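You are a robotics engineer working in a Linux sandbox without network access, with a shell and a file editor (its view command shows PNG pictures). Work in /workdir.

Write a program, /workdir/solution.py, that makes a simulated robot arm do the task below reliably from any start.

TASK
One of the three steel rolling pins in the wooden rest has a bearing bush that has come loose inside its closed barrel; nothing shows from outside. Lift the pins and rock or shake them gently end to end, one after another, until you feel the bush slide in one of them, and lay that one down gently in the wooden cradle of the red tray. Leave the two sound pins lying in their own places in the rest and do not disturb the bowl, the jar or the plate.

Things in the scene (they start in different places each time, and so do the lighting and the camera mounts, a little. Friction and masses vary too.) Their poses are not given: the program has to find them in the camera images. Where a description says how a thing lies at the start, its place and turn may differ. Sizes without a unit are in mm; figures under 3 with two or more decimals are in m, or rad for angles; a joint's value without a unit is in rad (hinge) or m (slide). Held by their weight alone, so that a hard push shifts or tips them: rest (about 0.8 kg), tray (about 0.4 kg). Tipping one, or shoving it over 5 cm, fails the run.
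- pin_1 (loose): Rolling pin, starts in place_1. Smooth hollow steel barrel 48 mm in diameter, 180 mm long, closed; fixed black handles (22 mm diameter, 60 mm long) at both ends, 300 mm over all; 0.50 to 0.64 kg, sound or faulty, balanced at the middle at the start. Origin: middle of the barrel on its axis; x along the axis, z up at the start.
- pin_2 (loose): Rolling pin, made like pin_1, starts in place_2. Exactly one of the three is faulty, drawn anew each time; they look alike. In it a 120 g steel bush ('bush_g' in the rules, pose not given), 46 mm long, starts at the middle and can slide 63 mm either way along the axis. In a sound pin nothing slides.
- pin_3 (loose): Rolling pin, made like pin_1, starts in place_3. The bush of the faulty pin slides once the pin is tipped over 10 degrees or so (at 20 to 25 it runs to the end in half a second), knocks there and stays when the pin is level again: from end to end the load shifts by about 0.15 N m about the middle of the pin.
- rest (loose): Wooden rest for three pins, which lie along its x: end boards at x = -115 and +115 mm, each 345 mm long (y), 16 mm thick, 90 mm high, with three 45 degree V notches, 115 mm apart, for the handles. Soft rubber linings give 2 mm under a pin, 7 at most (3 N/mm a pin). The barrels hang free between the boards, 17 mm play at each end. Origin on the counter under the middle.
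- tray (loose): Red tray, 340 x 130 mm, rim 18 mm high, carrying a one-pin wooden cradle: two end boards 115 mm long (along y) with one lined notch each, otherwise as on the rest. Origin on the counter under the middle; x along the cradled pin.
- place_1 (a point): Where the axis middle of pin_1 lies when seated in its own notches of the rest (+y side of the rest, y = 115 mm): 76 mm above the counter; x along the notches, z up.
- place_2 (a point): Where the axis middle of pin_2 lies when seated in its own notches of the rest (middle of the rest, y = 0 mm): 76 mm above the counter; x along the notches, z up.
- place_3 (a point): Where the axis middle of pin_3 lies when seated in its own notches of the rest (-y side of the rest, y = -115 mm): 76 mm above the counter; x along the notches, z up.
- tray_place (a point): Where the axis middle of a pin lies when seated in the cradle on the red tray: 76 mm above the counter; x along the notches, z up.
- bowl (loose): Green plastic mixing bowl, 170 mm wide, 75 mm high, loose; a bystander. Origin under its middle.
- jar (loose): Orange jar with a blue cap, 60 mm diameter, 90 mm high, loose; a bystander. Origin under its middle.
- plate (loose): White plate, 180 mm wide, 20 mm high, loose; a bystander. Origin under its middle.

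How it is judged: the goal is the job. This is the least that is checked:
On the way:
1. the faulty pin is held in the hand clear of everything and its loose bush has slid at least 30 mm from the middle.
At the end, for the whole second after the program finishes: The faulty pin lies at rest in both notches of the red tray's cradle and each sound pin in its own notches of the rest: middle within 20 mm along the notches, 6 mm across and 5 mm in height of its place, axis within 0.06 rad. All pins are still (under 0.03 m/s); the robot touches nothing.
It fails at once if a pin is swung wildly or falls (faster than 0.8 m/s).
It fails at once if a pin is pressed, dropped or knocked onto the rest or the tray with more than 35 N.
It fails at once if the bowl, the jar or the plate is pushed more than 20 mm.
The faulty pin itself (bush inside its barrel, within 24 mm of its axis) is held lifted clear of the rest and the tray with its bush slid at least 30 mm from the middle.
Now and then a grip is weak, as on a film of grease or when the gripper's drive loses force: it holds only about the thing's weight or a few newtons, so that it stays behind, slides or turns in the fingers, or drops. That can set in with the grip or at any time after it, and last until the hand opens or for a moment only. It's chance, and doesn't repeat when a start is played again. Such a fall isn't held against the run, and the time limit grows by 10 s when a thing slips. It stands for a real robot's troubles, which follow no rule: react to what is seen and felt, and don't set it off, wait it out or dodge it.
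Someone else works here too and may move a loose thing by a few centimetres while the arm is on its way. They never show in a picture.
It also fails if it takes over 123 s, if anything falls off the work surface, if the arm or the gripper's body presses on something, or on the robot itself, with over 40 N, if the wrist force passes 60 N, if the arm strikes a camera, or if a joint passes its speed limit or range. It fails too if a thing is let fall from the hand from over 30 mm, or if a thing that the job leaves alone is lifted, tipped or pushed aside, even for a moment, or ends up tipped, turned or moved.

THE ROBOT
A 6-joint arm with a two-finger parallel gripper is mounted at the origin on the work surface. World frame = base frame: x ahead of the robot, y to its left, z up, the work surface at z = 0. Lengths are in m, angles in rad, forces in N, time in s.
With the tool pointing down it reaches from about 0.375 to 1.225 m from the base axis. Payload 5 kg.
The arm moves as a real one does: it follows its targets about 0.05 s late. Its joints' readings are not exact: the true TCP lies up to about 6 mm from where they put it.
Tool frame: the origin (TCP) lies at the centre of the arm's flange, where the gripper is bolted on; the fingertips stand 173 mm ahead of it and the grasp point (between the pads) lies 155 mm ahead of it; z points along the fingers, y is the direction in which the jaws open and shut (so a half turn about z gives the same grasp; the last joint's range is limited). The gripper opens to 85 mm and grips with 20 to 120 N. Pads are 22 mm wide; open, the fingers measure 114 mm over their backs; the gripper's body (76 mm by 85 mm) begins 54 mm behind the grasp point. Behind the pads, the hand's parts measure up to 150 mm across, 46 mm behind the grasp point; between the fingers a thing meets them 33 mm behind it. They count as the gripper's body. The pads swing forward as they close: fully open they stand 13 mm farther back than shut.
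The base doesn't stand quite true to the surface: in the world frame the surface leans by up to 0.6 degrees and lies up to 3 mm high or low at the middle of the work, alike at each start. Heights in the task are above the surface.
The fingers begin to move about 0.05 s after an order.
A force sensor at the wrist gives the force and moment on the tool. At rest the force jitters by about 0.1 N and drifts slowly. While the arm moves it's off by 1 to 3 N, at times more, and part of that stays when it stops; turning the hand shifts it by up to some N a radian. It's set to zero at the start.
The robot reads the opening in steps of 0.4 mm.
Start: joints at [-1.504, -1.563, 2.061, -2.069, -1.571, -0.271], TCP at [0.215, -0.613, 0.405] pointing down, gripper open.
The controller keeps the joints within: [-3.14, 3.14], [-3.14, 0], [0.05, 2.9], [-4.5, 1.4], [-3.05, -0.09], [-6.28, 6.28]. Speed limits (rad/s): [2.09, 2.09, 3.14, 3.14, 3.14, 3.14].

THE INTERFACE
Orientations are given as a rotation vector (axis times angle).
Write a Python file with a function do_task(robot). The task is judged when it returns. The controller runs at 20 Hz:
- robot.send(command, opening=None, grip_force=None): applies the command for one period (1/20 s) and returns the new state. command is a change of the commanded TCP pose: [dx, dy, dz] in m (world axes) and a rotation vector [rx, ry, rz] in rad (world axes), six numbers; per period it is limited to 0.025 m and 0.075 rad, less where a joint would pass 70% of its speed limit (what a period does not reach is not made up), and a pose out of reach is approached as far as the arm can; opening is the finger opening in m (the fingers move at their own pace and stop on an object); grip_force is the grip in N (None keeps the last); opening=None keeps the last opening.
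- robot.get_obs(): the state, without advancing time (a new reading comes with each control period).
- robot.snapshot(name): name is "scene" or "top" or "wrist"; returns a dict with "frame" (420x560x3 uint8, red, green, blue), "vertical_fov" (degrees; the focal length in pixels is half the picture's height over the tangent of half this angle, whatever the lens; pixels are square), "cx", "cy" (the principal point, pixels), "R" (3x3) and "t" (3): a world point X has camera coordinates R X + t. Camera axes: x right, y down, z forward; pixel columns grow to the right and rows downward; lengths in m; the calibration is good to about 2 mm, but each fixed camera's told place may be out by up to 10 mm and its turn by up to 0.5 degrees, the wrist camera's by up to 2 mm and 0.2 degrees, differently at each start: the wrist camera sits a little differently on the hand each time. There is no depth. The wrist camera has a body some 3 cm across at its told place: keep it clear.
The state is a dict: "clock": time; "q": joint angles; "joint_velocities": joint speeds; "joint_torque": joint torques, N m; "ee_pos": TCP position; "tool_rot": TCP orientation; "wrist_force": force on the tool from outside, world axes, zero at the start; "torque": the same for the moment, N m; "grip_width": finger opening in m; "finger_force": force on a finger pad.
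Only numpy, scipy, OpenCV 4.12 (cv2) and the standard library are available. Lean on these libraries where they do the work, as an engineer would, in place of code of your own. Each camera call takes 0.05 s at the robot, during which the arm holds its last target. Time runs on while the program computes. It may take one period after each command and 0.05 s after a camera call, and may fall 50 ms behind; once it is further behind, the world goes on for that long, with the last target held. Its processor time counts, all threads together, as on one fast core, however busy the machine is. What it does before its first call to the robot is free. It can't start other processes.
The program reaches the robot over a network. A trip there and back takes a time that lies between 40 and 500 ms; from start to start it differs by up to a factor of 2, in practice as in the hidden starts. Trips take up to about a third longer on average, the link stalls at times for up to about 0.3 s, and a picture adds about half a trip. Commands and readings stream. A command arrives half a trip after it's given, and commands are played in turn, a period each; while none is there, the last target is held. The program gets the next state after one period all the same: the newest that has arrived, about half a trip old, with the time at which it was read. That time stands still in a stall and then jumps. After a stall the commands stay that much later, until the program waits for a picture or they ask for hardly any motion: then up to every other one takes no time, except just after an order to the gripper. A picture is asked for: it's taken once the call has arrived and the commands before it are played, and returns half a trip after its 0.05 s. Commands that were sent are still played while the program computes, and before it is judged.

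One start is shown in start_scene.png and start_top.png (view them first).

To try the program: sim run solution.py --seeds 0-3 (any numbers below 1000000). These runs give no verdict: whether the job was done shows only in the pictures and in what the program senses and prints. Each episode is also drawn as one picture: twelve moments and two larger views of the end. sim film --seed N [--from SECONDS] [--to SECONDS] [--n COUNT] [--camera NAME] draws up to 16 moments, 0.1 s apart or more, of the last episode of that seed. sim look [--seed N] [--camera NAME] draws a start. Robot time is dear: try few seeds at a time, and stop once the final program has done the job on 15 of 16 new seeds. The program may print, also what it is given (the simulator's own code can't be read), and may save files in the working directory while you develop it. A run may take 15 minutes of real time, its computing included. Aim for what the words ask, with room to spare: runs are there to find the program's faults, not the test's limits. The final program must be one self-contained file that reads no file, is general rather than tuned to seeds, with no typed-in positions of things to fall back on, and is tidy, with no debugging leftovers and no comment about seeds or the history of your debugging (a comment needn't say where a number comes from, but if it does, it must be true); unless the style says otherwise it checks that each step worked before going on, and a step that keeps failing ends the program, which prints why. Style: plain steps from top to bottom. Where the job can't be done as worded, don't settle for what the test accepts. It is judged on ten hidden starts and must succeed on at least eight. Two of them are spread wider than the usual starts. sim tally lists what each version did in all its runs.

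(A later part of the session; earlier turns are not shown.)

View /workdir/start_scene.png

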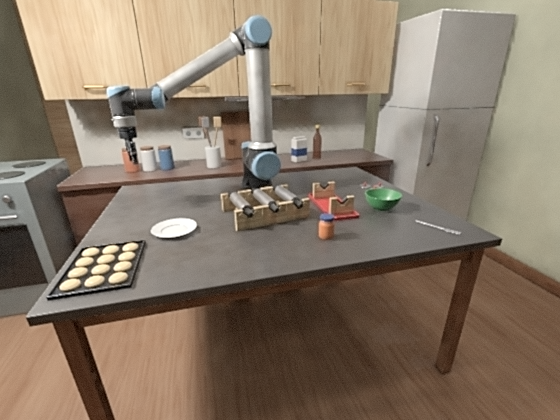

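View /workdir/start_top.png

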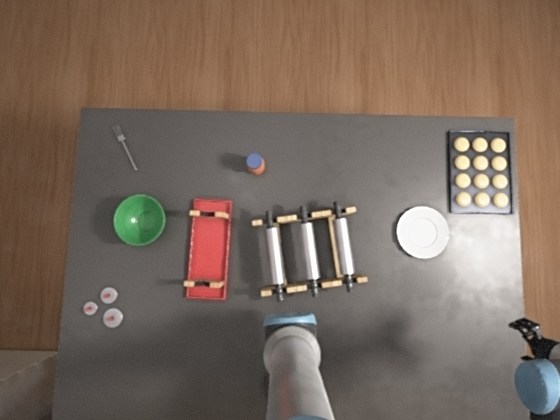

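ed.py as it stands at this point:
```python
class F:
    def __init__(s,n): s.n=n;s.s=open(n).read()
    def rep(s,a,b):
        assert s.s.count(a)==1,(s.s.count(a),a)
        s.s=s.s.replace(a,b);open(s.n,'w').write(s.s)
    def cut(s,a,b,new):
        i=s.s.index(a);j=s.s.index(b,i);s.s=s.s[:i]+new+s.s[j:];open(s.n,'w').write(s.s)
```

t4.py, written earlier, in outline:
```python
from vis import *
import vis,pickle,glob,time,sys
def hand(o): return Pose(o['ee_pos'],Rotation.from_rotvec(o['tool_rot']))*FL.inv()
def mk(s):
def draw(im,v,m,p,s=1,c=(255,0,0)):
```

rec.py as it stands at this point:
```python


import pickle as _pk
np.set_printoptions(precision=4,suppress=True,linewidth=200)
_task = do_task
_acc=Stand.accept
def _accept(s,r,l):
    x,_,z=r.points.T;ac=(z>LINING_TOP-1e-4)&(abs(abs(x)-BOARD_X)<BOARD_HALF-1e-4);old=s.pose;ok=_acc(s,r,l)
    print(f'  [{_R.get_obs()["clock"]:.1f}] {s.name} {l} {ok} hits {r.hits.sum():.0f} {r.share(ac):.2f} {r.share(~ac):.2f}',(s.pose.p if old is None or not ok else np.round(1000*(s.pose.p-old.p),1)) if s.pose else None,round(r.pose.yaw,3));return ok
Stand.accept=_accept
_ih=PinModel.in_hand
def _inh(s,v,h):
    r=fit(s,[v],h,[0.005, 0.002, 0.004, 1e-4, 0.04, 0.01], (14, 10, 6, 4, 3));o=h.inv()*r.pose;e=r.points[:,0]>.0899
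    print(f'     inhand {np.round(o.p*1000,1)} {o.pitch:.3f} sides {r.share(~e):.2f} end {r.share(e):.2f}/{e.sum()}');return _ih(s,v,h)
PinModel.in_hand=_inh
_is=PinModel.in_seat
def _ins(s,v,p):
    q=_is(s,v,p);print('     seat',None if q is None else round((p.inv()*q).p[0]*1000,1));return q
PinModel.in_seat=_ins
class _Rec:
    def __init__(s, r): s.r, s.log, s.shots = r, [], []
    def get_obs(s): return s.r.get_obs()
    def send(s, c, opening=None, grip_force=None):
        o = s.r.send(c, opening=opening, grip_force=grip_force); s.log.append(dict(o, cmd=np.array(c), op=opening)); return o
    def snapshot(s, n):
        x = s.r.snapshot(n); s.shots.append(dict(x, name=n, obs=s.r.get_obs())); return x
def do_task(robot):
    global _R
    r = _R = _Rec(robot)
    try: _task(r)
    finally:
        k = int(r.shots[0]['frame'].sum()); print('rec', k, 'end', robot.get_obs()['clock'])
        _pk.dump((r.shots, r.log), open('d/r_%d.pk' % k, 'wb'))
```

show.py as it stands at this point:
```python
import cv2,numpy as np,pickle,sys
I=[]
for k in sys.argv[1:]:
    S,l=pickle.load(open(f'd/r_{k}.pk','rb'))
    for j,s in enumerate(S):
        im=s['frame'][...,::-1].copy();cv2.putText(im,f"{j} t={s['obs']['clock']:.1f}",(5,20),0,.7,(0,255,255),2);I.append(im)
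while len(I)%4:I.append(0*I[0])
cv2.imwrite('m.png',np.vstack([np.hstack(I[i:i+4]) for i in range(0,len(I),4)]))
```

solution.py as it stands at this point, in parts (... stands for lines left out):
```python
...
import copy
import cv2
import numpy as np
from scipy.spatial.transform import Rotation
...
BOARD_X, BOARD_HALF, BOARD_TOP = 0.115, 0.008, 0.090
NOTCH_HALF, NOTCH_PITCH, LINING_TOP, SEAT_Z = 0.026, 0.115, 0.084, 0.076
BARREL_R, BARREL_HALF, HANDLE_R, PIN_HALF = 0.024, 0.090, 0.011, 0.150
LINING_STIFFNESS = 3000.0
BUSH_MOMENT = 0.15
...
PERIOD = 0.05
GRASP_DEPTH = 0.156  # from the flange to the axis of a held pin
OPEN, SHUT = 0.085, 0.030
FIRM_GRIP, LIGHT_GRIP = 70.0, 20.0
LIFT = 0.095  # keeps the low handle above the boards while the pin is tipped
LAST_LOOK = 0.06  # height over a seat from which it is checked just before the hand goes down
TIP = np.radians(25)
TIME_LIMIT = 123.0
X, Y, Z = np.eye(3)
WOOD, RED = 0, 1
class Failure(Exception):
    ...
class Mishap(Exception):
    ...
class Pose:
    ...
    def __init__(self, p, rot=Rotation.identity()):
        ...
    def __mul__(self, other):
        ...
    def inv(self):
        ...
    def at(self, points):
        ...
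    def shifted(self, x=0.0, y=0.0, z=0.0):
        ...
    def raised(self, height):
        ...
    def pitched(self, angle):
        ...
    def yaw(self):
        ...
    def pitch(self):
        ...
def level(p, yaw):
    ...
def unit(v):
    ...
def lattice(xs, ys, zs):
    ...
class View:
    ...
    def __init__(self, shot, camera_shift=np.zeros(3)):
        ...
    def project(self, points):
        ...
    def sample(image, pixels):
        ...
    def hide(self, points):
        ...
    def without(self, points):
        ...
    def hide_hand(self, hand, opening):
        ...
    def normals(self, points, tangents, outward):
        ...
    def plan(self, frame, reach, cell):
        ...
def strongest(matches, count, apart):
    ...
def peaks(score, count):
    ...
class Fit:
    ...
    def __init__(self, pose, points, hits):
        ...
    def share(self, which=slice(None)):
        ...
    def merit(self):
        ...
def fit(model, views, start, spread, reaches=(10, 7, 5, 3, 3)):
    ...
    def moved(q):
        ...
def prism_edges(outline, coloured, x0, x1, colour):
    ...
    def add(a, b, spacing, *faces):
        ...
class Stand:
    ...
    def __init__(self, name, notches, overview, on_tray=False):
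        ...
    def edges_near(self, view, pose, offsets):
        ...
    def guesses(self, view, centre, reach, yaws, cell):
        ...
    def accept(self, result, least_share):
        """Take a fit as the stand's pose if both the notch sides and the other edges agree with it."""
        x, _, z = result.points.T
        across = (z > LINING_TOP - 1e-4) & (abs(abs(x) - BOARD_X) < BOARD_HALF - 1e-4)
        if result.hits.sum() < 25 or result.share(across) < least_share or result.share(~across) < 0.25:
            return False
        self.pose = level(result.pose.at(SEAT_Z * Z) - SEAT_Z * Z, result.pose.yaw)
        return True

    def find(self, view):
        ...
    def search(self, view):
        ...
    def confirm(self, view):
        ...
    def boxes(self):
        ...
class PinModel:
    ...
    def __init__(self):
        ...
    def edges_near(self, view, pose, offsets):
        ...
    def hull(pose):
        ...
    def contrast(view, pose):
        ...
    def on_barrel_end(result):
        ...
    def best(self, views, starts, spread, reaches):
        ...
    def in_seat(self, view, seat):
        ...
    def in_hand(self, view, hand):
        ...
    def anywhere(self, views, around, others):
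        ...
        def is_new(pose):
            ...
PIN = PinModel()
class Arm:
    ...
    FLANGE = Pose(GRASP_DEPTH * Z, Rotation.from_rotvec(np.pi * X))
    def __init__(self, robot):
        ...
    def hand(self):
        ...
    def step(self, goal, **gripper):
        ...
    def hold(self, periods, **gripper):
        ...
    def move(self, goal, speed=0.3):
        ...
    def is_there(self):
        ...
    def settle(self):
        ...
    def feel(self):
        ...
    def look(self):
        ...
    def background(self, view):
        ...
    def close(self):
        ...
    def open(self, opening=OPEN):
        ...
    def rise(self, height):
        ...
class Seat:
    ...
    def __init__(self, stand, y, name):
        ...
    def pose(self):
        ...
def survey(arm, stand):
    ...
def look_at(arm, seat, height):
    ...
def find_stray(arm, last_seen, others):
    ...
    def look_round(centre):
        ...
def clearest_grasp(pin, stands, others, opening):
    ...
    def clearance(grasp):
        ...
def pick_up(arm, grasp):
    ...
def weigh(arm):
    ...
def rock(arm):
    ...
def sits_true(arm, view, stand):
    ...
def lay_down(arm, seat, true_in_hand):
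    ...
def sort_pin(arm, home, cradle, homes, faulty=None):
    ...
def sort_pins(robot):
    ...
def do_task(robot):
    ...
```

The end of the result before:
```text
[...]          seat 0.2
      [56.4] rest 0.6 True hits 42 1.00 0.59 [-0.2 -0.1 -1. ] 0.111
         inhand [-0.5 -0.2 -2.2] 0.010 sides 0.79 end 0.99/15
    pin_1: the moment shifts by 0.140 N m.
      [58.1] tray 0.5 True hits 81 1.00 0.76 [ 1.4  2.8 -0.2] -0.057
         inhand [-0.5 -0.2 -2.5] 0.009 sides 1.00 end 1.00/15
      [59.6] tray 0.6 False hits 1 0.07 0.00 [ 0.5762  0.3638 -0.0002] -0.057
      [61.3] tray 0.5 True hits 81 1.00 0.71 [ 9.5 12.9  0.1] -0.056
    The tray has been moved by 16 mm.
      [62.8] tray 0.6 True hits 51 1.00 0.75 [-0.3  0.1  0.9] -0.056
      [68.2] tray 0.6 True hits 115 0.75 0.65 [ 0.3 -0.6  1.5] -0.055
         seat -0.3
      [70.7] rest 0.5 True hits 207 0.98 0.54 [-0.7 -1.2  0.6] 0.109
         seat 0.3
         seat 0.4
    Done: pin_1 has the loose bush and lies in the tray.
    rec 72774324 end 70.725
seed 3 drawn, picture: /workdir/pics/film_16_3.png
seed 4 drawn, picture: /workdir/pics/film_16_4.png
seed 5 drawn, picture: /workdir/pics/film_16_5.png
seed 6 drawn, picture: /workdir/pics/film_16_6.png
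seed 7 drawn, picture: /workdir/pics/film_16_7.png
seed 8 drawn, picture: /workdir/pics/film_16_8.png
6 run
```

```bash
cd /workdir; python3 - <<'E'
from ed import F
v=F('vis.py')
v.rep('''both the notch sides and the other edges agree''','''the edges both across and along the board tops agree''')
v.rep('''        if result.hits.sum() < 25 or result.share(across) < least_share or result.share(~across) < 0.25:
''','''        along = (z > BOARD_TOP - 1e-4) & ~across
        if any(result.hits[edges].sum() < 4 or result.share(edges) < least_share for edges in (across, along)):
''')
r=F('rec.py');r.rep("{r.share(~ac):.2f}","{r.share(~ac&(z>.0899)):.2f}/{(~ac&(z>.0899)).sum()}")
E
cat > t6.py <<'E'
from t4 import *
for k,t,tp in (('73270800',26.1,(.5797,.2684)),('72774324',58.8,(.5762,.3638)),('79471412',43.9,(.53,.228))):
    S,l=pickle.load(open(f'd/r_{k}.pk','rb'))
    T=[o['clock'] for o in l];P=np.array([hand(o).p for o in l])-np.r_[tp,0]
    p=np.array([np.interp(t,T,P[:,i]) for i in range(3)]);print(k,p,np.linalg.norm(p),'min before',np.linalg.norm(P[np.array(T)<t-1],axis=1).min())
out=[]
acc=Stand.accept
def a2(s,r,l):
    x,_,z=r.points.T;ac=(z>.0839)&(abs(abs(x)-.115)<.0079);al=(z>.0899)&~ac;ok=acc(s,r,l)
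    out.append((s.name,l,ok,round(r.share(ac),2),round(r.hits[ac].sum()),round(r.share(al),2),round(r.hits[al].sum())));return ok
Stand.accept=a2
for f in glob.glob('d/r_*'):
    S,l=pickle.load(open(f,'rb'))
    rest,tray=Stand('rest',(.115,0,-.115),0),Stand('tray',(0,),0,True)
    top=View(S[0]);rest.find(top),tray.find(top)
    for s in S[1:]:
        v=mk(s);h=hand(s['obs'])
        if s['obs']['grip_width']<.06:v.hide(PIN.hull(h))
        m=min((rest,tray),key=lambda m:abs(m.pose.p[1]-h.p[1]-.03))
        m.search(v) if h.p[2]>.22 else m.confirm(v)
for n in('rest','tray'):
  for l in(.25,.5,.6):
    o=[x for x in out if x[:2]==(n,l)];print(n,l,len(o),'fails',[x[3:] for x in o if not x[2]],'min',np.min([x[3:] for x in o if x[2]],0))
E
OMP_NUM_THREADS=1 python3 t6.py
cat > inj.py <<'E'


_MODE='@@'
_send=_Rec.send
_st=dict(n=0,done=False,last=None,grips=0)
def _isend(s,c,opening=None,grip_force=None):
    if opening is not None:_st['last']=opening
    o=s.r.get_obs();h=Pose(o['ee_pos'],Rotation.from_rotvec(o['tool_rot']))*Arm.FLANGE.inv()
    held=o['finger_force']>30
    if not _st['done'] and held:
        if _MODE=='tilt' and abs(h.pitch)>.3: _st.update(done=True,n=8,op=.052)
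        if _MODE=='stay' and c[2]>0: _st.update(done=True,n=22,op=.050)
        if _MODE=='slide' and h.pitch>.4: _st.update(done=True,n=1,op=.049)
        if _MODE=='transit' and h.p[2]>.185 and c[1]>.003: _st.update(done=True,n=8,op=.052)
        if _MODE=='early' and h.p[2]>.15 and c[1]>.006: _st.update(done=True,n=8,op=.052)
        if _MODE=='tray' and h.p[2]>.22 and c[2]<-.002: _st.update(done=True,n=8,op=.052)
        if _st['done']:print('INJECT',o['clock'])
    if _st['n']>0:
        _st['n']-=1;opening=_st['op']
        if _st['n']==0:_st['back']=True
    elif _st.pop('back',False) and opening is None: opening=_st['last']
    return _send(s,c,opening,grip_force)
_Rec.send=_isend
E
cat vis.py act.py > solution.py
for m in tilt transit; do (cat solution.py rec.py; sed "s/@@/$m/" inj.py) > x_$m.py; done
sim run x_tilt.py --seeds 4; cp d/r_77641042.pk d/r_tilt.pk; sim run x_transit.py --seeds 2;  cp d/r_73270800.pk d/r_transit.pk
```

```text
73270800 [ 0.0432 -0.0424  0.2016] 0.21053996382875728 min before 0.2455018681173536
72774324 [ 0.0443 -0.051   0.1975] 0.20876195602652056 min before 0.2404656631041746
79471412 [ 0.0772 -0.2692  0.1401] 0.31314141004532 min before 0.3308943938685088
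rest 0.25 9 fails [] min [ 0.68 67.    0.93 56.  ]
rest 0.5 25 fails [] min [ 0.89 34.    0.88 15.  ]
rest 0.6 61 fails [(np.float32(1.0), 43, np.float32(0.6), 14), (np.float32(1.0), 21, np.float32(0.44), 7), (np.float32(1.0), 21, np.float32(0.56), 9), (np.float32(1.0), 21, np.float32(0.59), 12), (np.float32(1.0), 21, np.float32(0.5), 8), (np.float32(0.99), 21, np.float32(0.58), 12), (np.float32(1.0), 21, np.float32(0.56), 10), (np.float32(1.0), 21, np.float32(0.6), 10), (np.float32(1.0), 21, np.float32(0.52), 8)] min [ 0.79 11.    0.6  10.  ]
tray 0.25 9 fails [] min [ 0.9  38.    0.98 20.  ]
tray 0.5 11 fails [] min [ 0.94 14.    0.97  5.  ]
tray 0.6 20 fails [(np.float32(0.07), 1, np.float32(0.0), 0), (np.float32(0.0), 0, np.float32(0.0), 0)] min [0.75 7.   0.83 4.  ]
seed 4: ran (40.47 s, 0.81 s of it while the program computed)
  peaks (forces smoothed over 0.04 s; joint_speed as a share of its limit): {'wrist_N': 7.34, 'joint_speed': 0.36}
  printed:
      [0.4] rest 0.25 True hits 282 0.93 0.93/60 [ 0.6148 -0.1916 -0.    ] -0.174
      [0.5] tray 0.25 True hits 262 0.97 1.00/20 [ 0.5582  0.1735 -0.    ] -0.146
      [3.4] rest 0.5 True hits 180 0.97 0.89/50 [ 7.  -7.3  2. ] -0.171
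      [5.4] rest 0.6 True hits 69 0.93 0.93/15 [0.7 0.3 0.2] -0.173
         seat 0.4
    INJECT 10.65
    pin_3: the pin slipped out of the fingers.
      [14.4] rest 0.6 True hits 104 1.00 0.89/18 [-0.5 -0.4  0. ] -0.174
         seat -4.1
      [26.0] rest 0.6 True hits 34 1.00 0.99/11 [-0.1 -0.6 -0.9] -0.169
         inhand [-0.1 -1.1 -0.5] 0.006 sides 0.97 end 0.96/15
    pin_3: the moment shifts by 0.157 N m.
      [29.4] tray 0.5 True hits 74 1.00 1.00/7 [ 9.2 -3.5 -1.4] -0.132
         inhand [-0.1 -0.4 -0.8] 0.005 sides 1.00 end 1.00/15
      [30.9] tray 0.6 True hits 56 1.00 0.74/7 [-0.1 -0.3  1.3] -0.132
      [36.5] tray 0.6 True hits 125 0.95 1.00/10 [ 0.2 -0.7  0.7] -0.128
         seat 0.0
      [39.0] rest 0.5 True hits 195 0.99 0.89/49 [-0.1 -0.   1. ] -0.17
         seat 0.4
         seat 0.4
    Done: pin_3 has the loose bush and lies in the tray.
    rec 77641042 end 39.0583
seed 4 drawn, picture: /workdir/pics/film_17_4.png
1 run
seed 2: ran (49.53 s, 5.49 s of it while the program computed)
  peaks (forces smoothed over 0.04 s; joint_speed as a share of its limit): {'wrist_N': 8.86, 'joint_speed': 0.37}
  printed:
      [0.4] rest 0.25 True hits 300 0.92 0.94/60 [ 0.5989 -0.1312  0.    ] -0.165
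      [0.5] tray 0.25 True hits 275 0.96 1.00/20 [0.5871 0.2747 0.    ] -0.187
      [3.7] rest 0.5 True hits 204 0.96 0.89/50 [-11.8  -7.1   3.3] -0.169
      [5.7] rest 0.6 True hits 82 1.00 1.00/15 [ 0.3  0.2 -0.3] -0.168
         seat 0.0
      [17.8] rest 0.6 True hits 36 1.00 1.00/11 [-0.2 -0.8 -0.5] -0.169
         inhand [ 1.7 -1.3 -4.7] 0.042 sides 0.93 end 0.93/15
    pin_3: the moment shifts by 0.139 N m.
    INJECT 19.15
    pin_3: the pin slipped out of the fingers.
      [24.0] rest 0.6 True hits 133 1.00 0.94/18 [-0.4 -0.4  1.2] -0.17
         seat None
    pin_3 is not in its notches; looking for it.
    Stopped: a pin has slipped away and cannot be found.
    rec 73270800 end 48.0917
seed 2 drawn, picture: /workdir/pics/film_18_2.png
1 run
```

```bash
cd /workdir; python3 show.py transit
```

View /workdir/m.png

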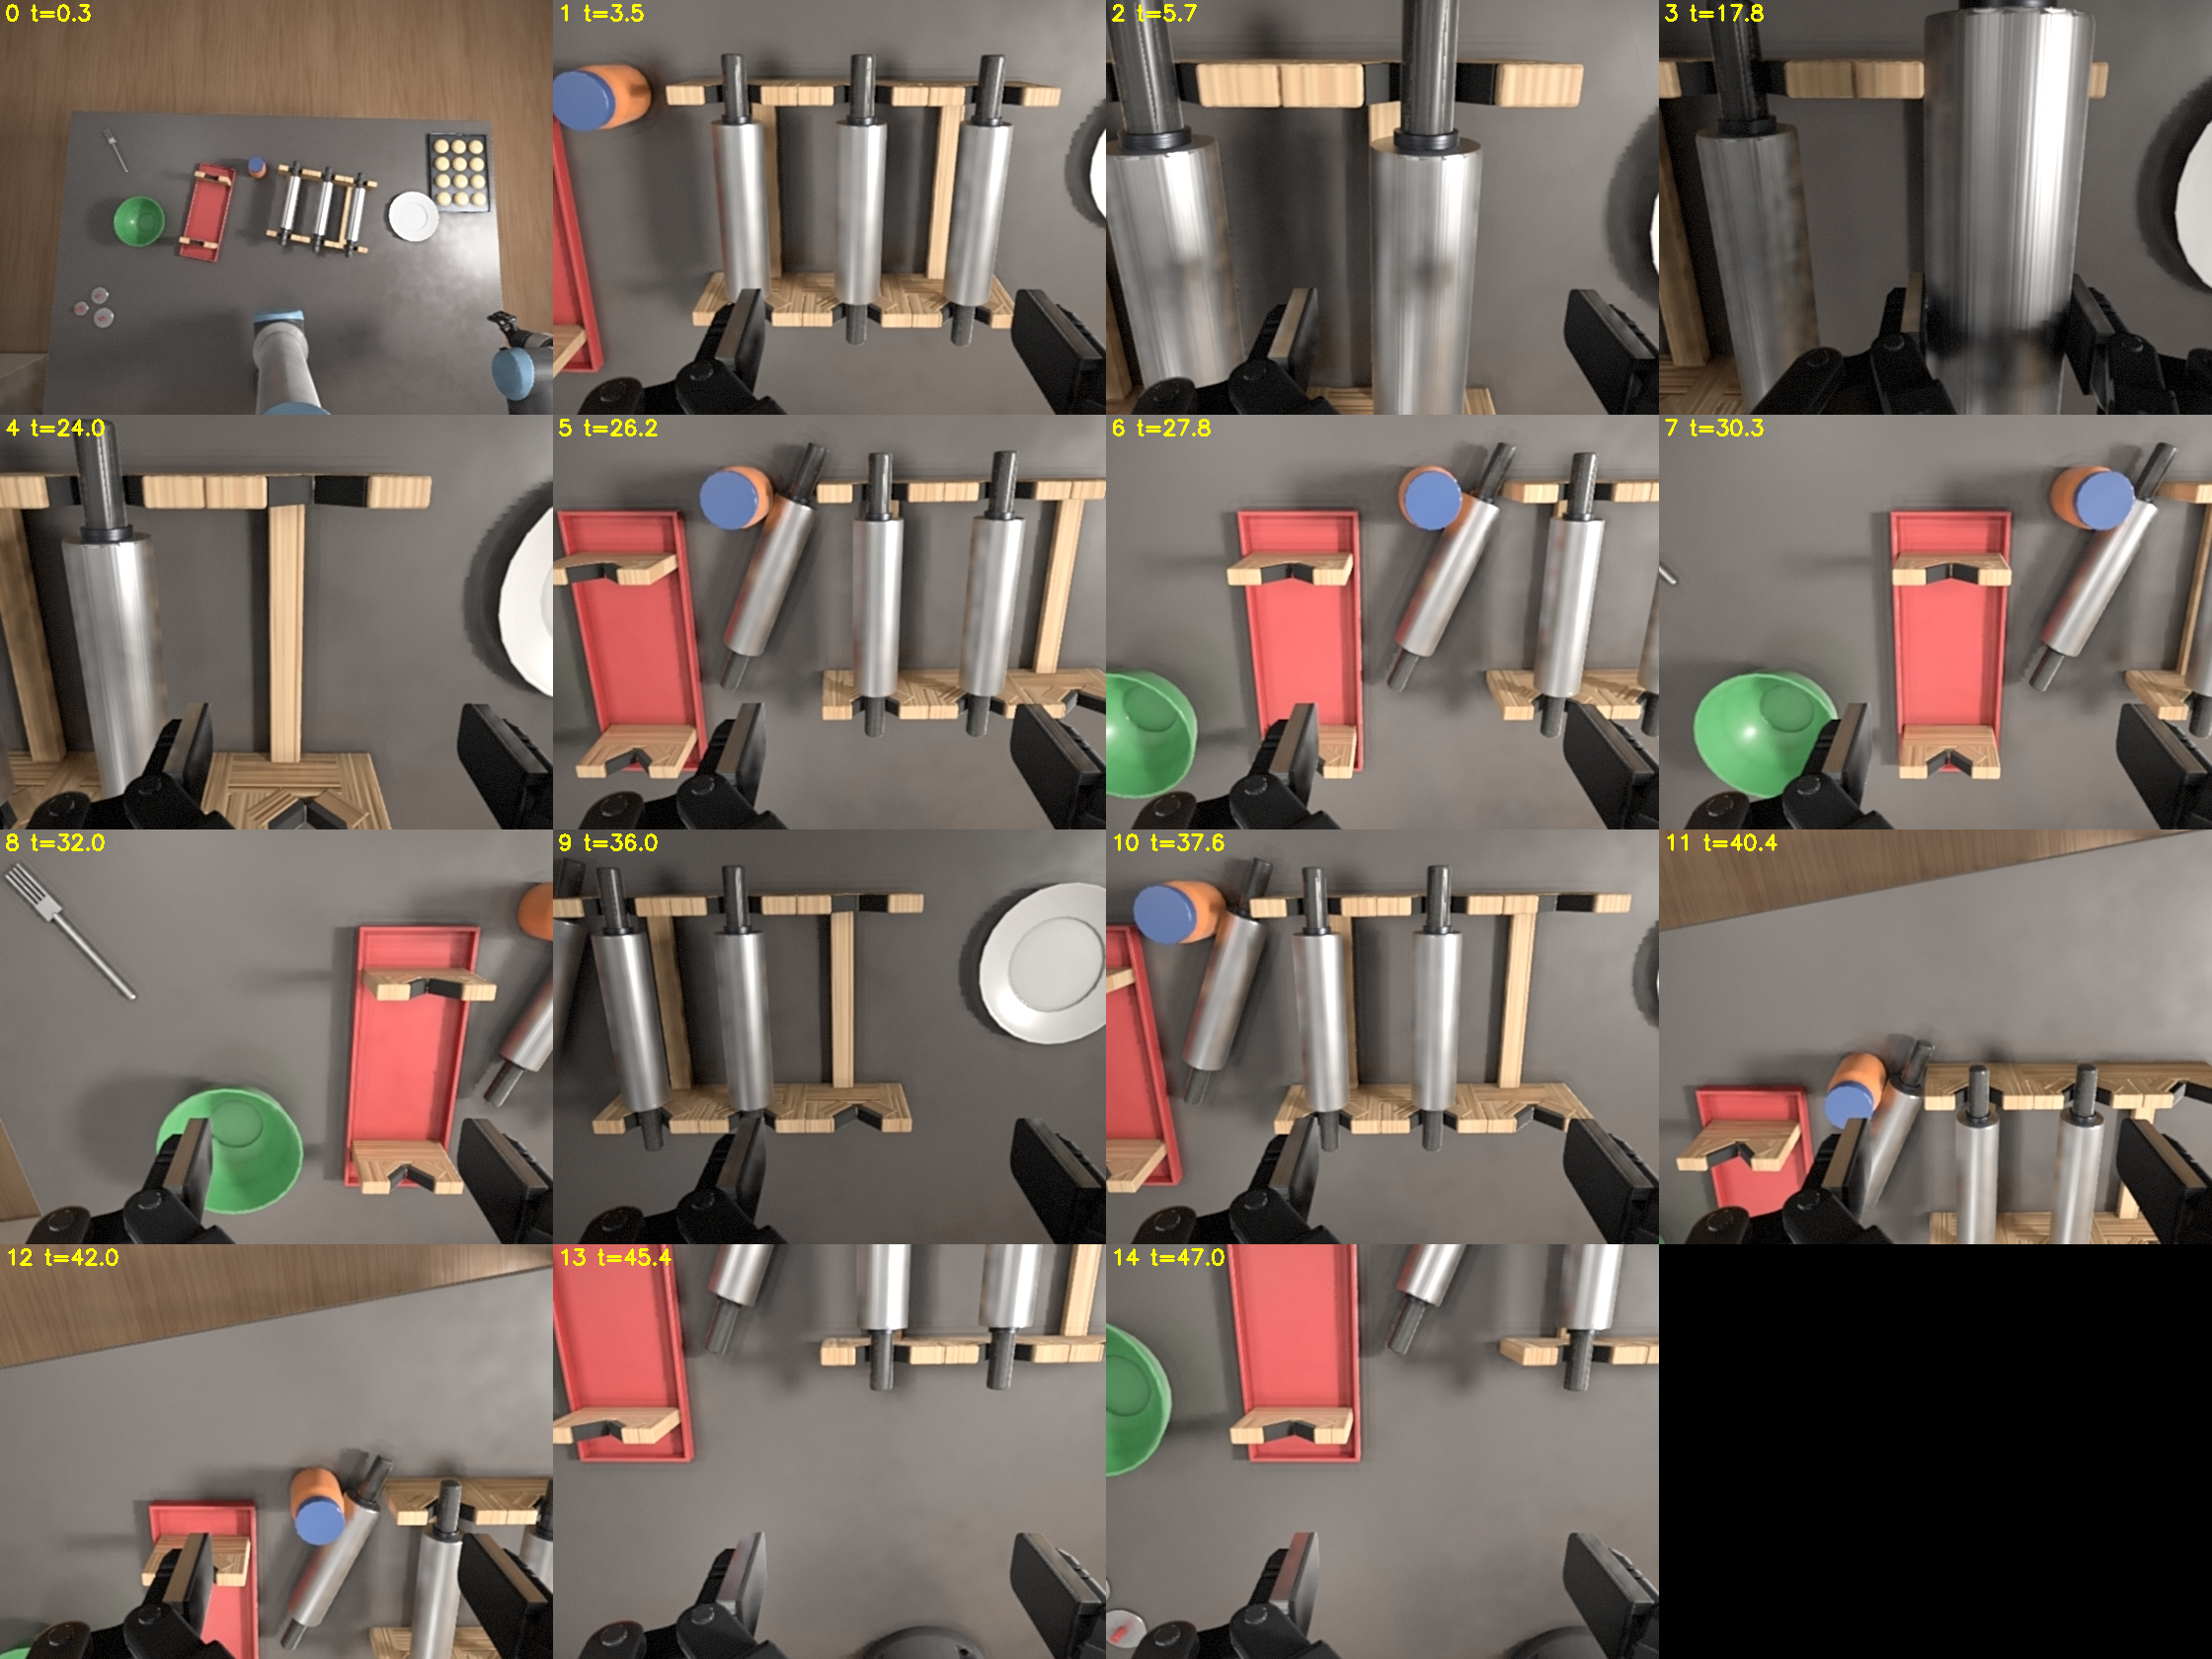

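```bash
cd /workdir; cat > t7.py <<'E'
from t4 import *
S,l=pickle.load(open(f'd/r_{sys.argv[1]}.pk','rb'));i=int(sys.argv[2])
rest=Stand('rest',(.115,0,-.115),0);rest.find(View(S[0]));rest.search(mk(S[1]))
V=[mk(S[i]),mk(S[i+1])];h=hand(S[i]['obs']).shifted(-.06,.07)
others=[rest.pose.shifted(0,y,SEAT_Z) for y in(.115,0)]
st=vis.strongest
def s2(m,c,a):
    r=st(m,c,a);print([(g.p,round(g.yaw,2),[round(float(x[0]),2) for x in m if x[1] is g]) for g in r]);return r
vis.strongest=s2
b=PinModel.best;ims=[v.rgb[...,::-1].astype(np.uint8).copy() for v in V]
def b2(s,views,starts,sp,re):
    for k,x in enumerate(starts):
        f=fit(s,views,x,sp,re);print(f.pose.p,round(f.pose.yaw,3),round(f.pose.pitch,3),len(f.hits),f.share(),f.share(s.on_barrel_end(f)),[s.contrast(v,f.pose) for v in views])
        if k==0:
            for im,v in zip(ims,V):draw(im,v,PIN,f.pose)
    return b(s,views,starts,sp,re)
PinModel.best=b2
t=time.process_time();p=PIN.anywhere(V,h,others);print(p and p.p,time.process_time()-t)
p=PIN.anywhere(V[::-1],h,others);print(p and p.p)
tile(ims+[cv2.cvtColor(np.uint8(np.clip((v.steel-3.4)*110,0,255)),8) for v in V],2)
E
OMP_NUM_THREADS=1 python3 t7.py transit 5
```

View /workdir/m.png

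```text
[(array([ 0.6457, -0.2288,  0.076 ]), np.float64(0.25), [1.67]), (array([ 0.7486, -0.1427,  0.076 ]), np.float64(1.21), [1.6]), (array([0.633 , 0.3079, 0.076 ]), np.float64(-0.44), [1.59])]
[0.621  0.3407 0.0377] -0.374 -0.298 158 0.4491279 0.35379675 [nan, np.float32(0.21091127)]
[0.6187 0.3468 0.0196] -0.314 -0.016 168 0.5172244 0.60872656 [nan, np.float32(0.2278595)]
[0.6424 0.2924 0.1084] -0.441 -0.405 152 0.42462203 0.564584 [nan, np.float32(0.6034622)]
[0.6162 0.3402 0.0344] -0.301 0.111 158 0.48139876 0.5935182 [nan, np.float32(0.16403198)]
[0.6181 0.3532 0.0089] -0.409 0.11 173 0.41441077 0.45575473 [nan, np.float32(0.7291794)]
None 0.602907342
[(array([0.7359, 0.3427, 0.076 ]), np.float64(0.95), [1.67]), (array([ 0.7837, -0.0016,  0.076 ]), np.float64(1.3), [1.66]), (array([0.632 , 0.3877, 0.076 ]), np.float64(-1.23), [1.62])]
[0.7202 0.3212 0.1333] 1.227 -0.018 132 0.3292397 0.491896 [np.float32(-0.03585434), nan]
[0.722  0.358  0.0732] 1.158 -0.017 131 0.36095276 0.70243824 [np.float32(1.4565787), nan]
[0.7209 0.3206 0.1261] 1.175 -0.111 134 0.34664 0.51970273 [np.float32(-0.101686), nan]
[0.7165 0.3603 0.0422] 1.179 0.149 141 0.33215418 0.65984833 [np.float32(1.5373936), nan]
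[0.7207 0.336  0.1085] 1.199 -0.009 132 0.35305265 0.4602863 [np.float32(1.1947286), nan]
None
```

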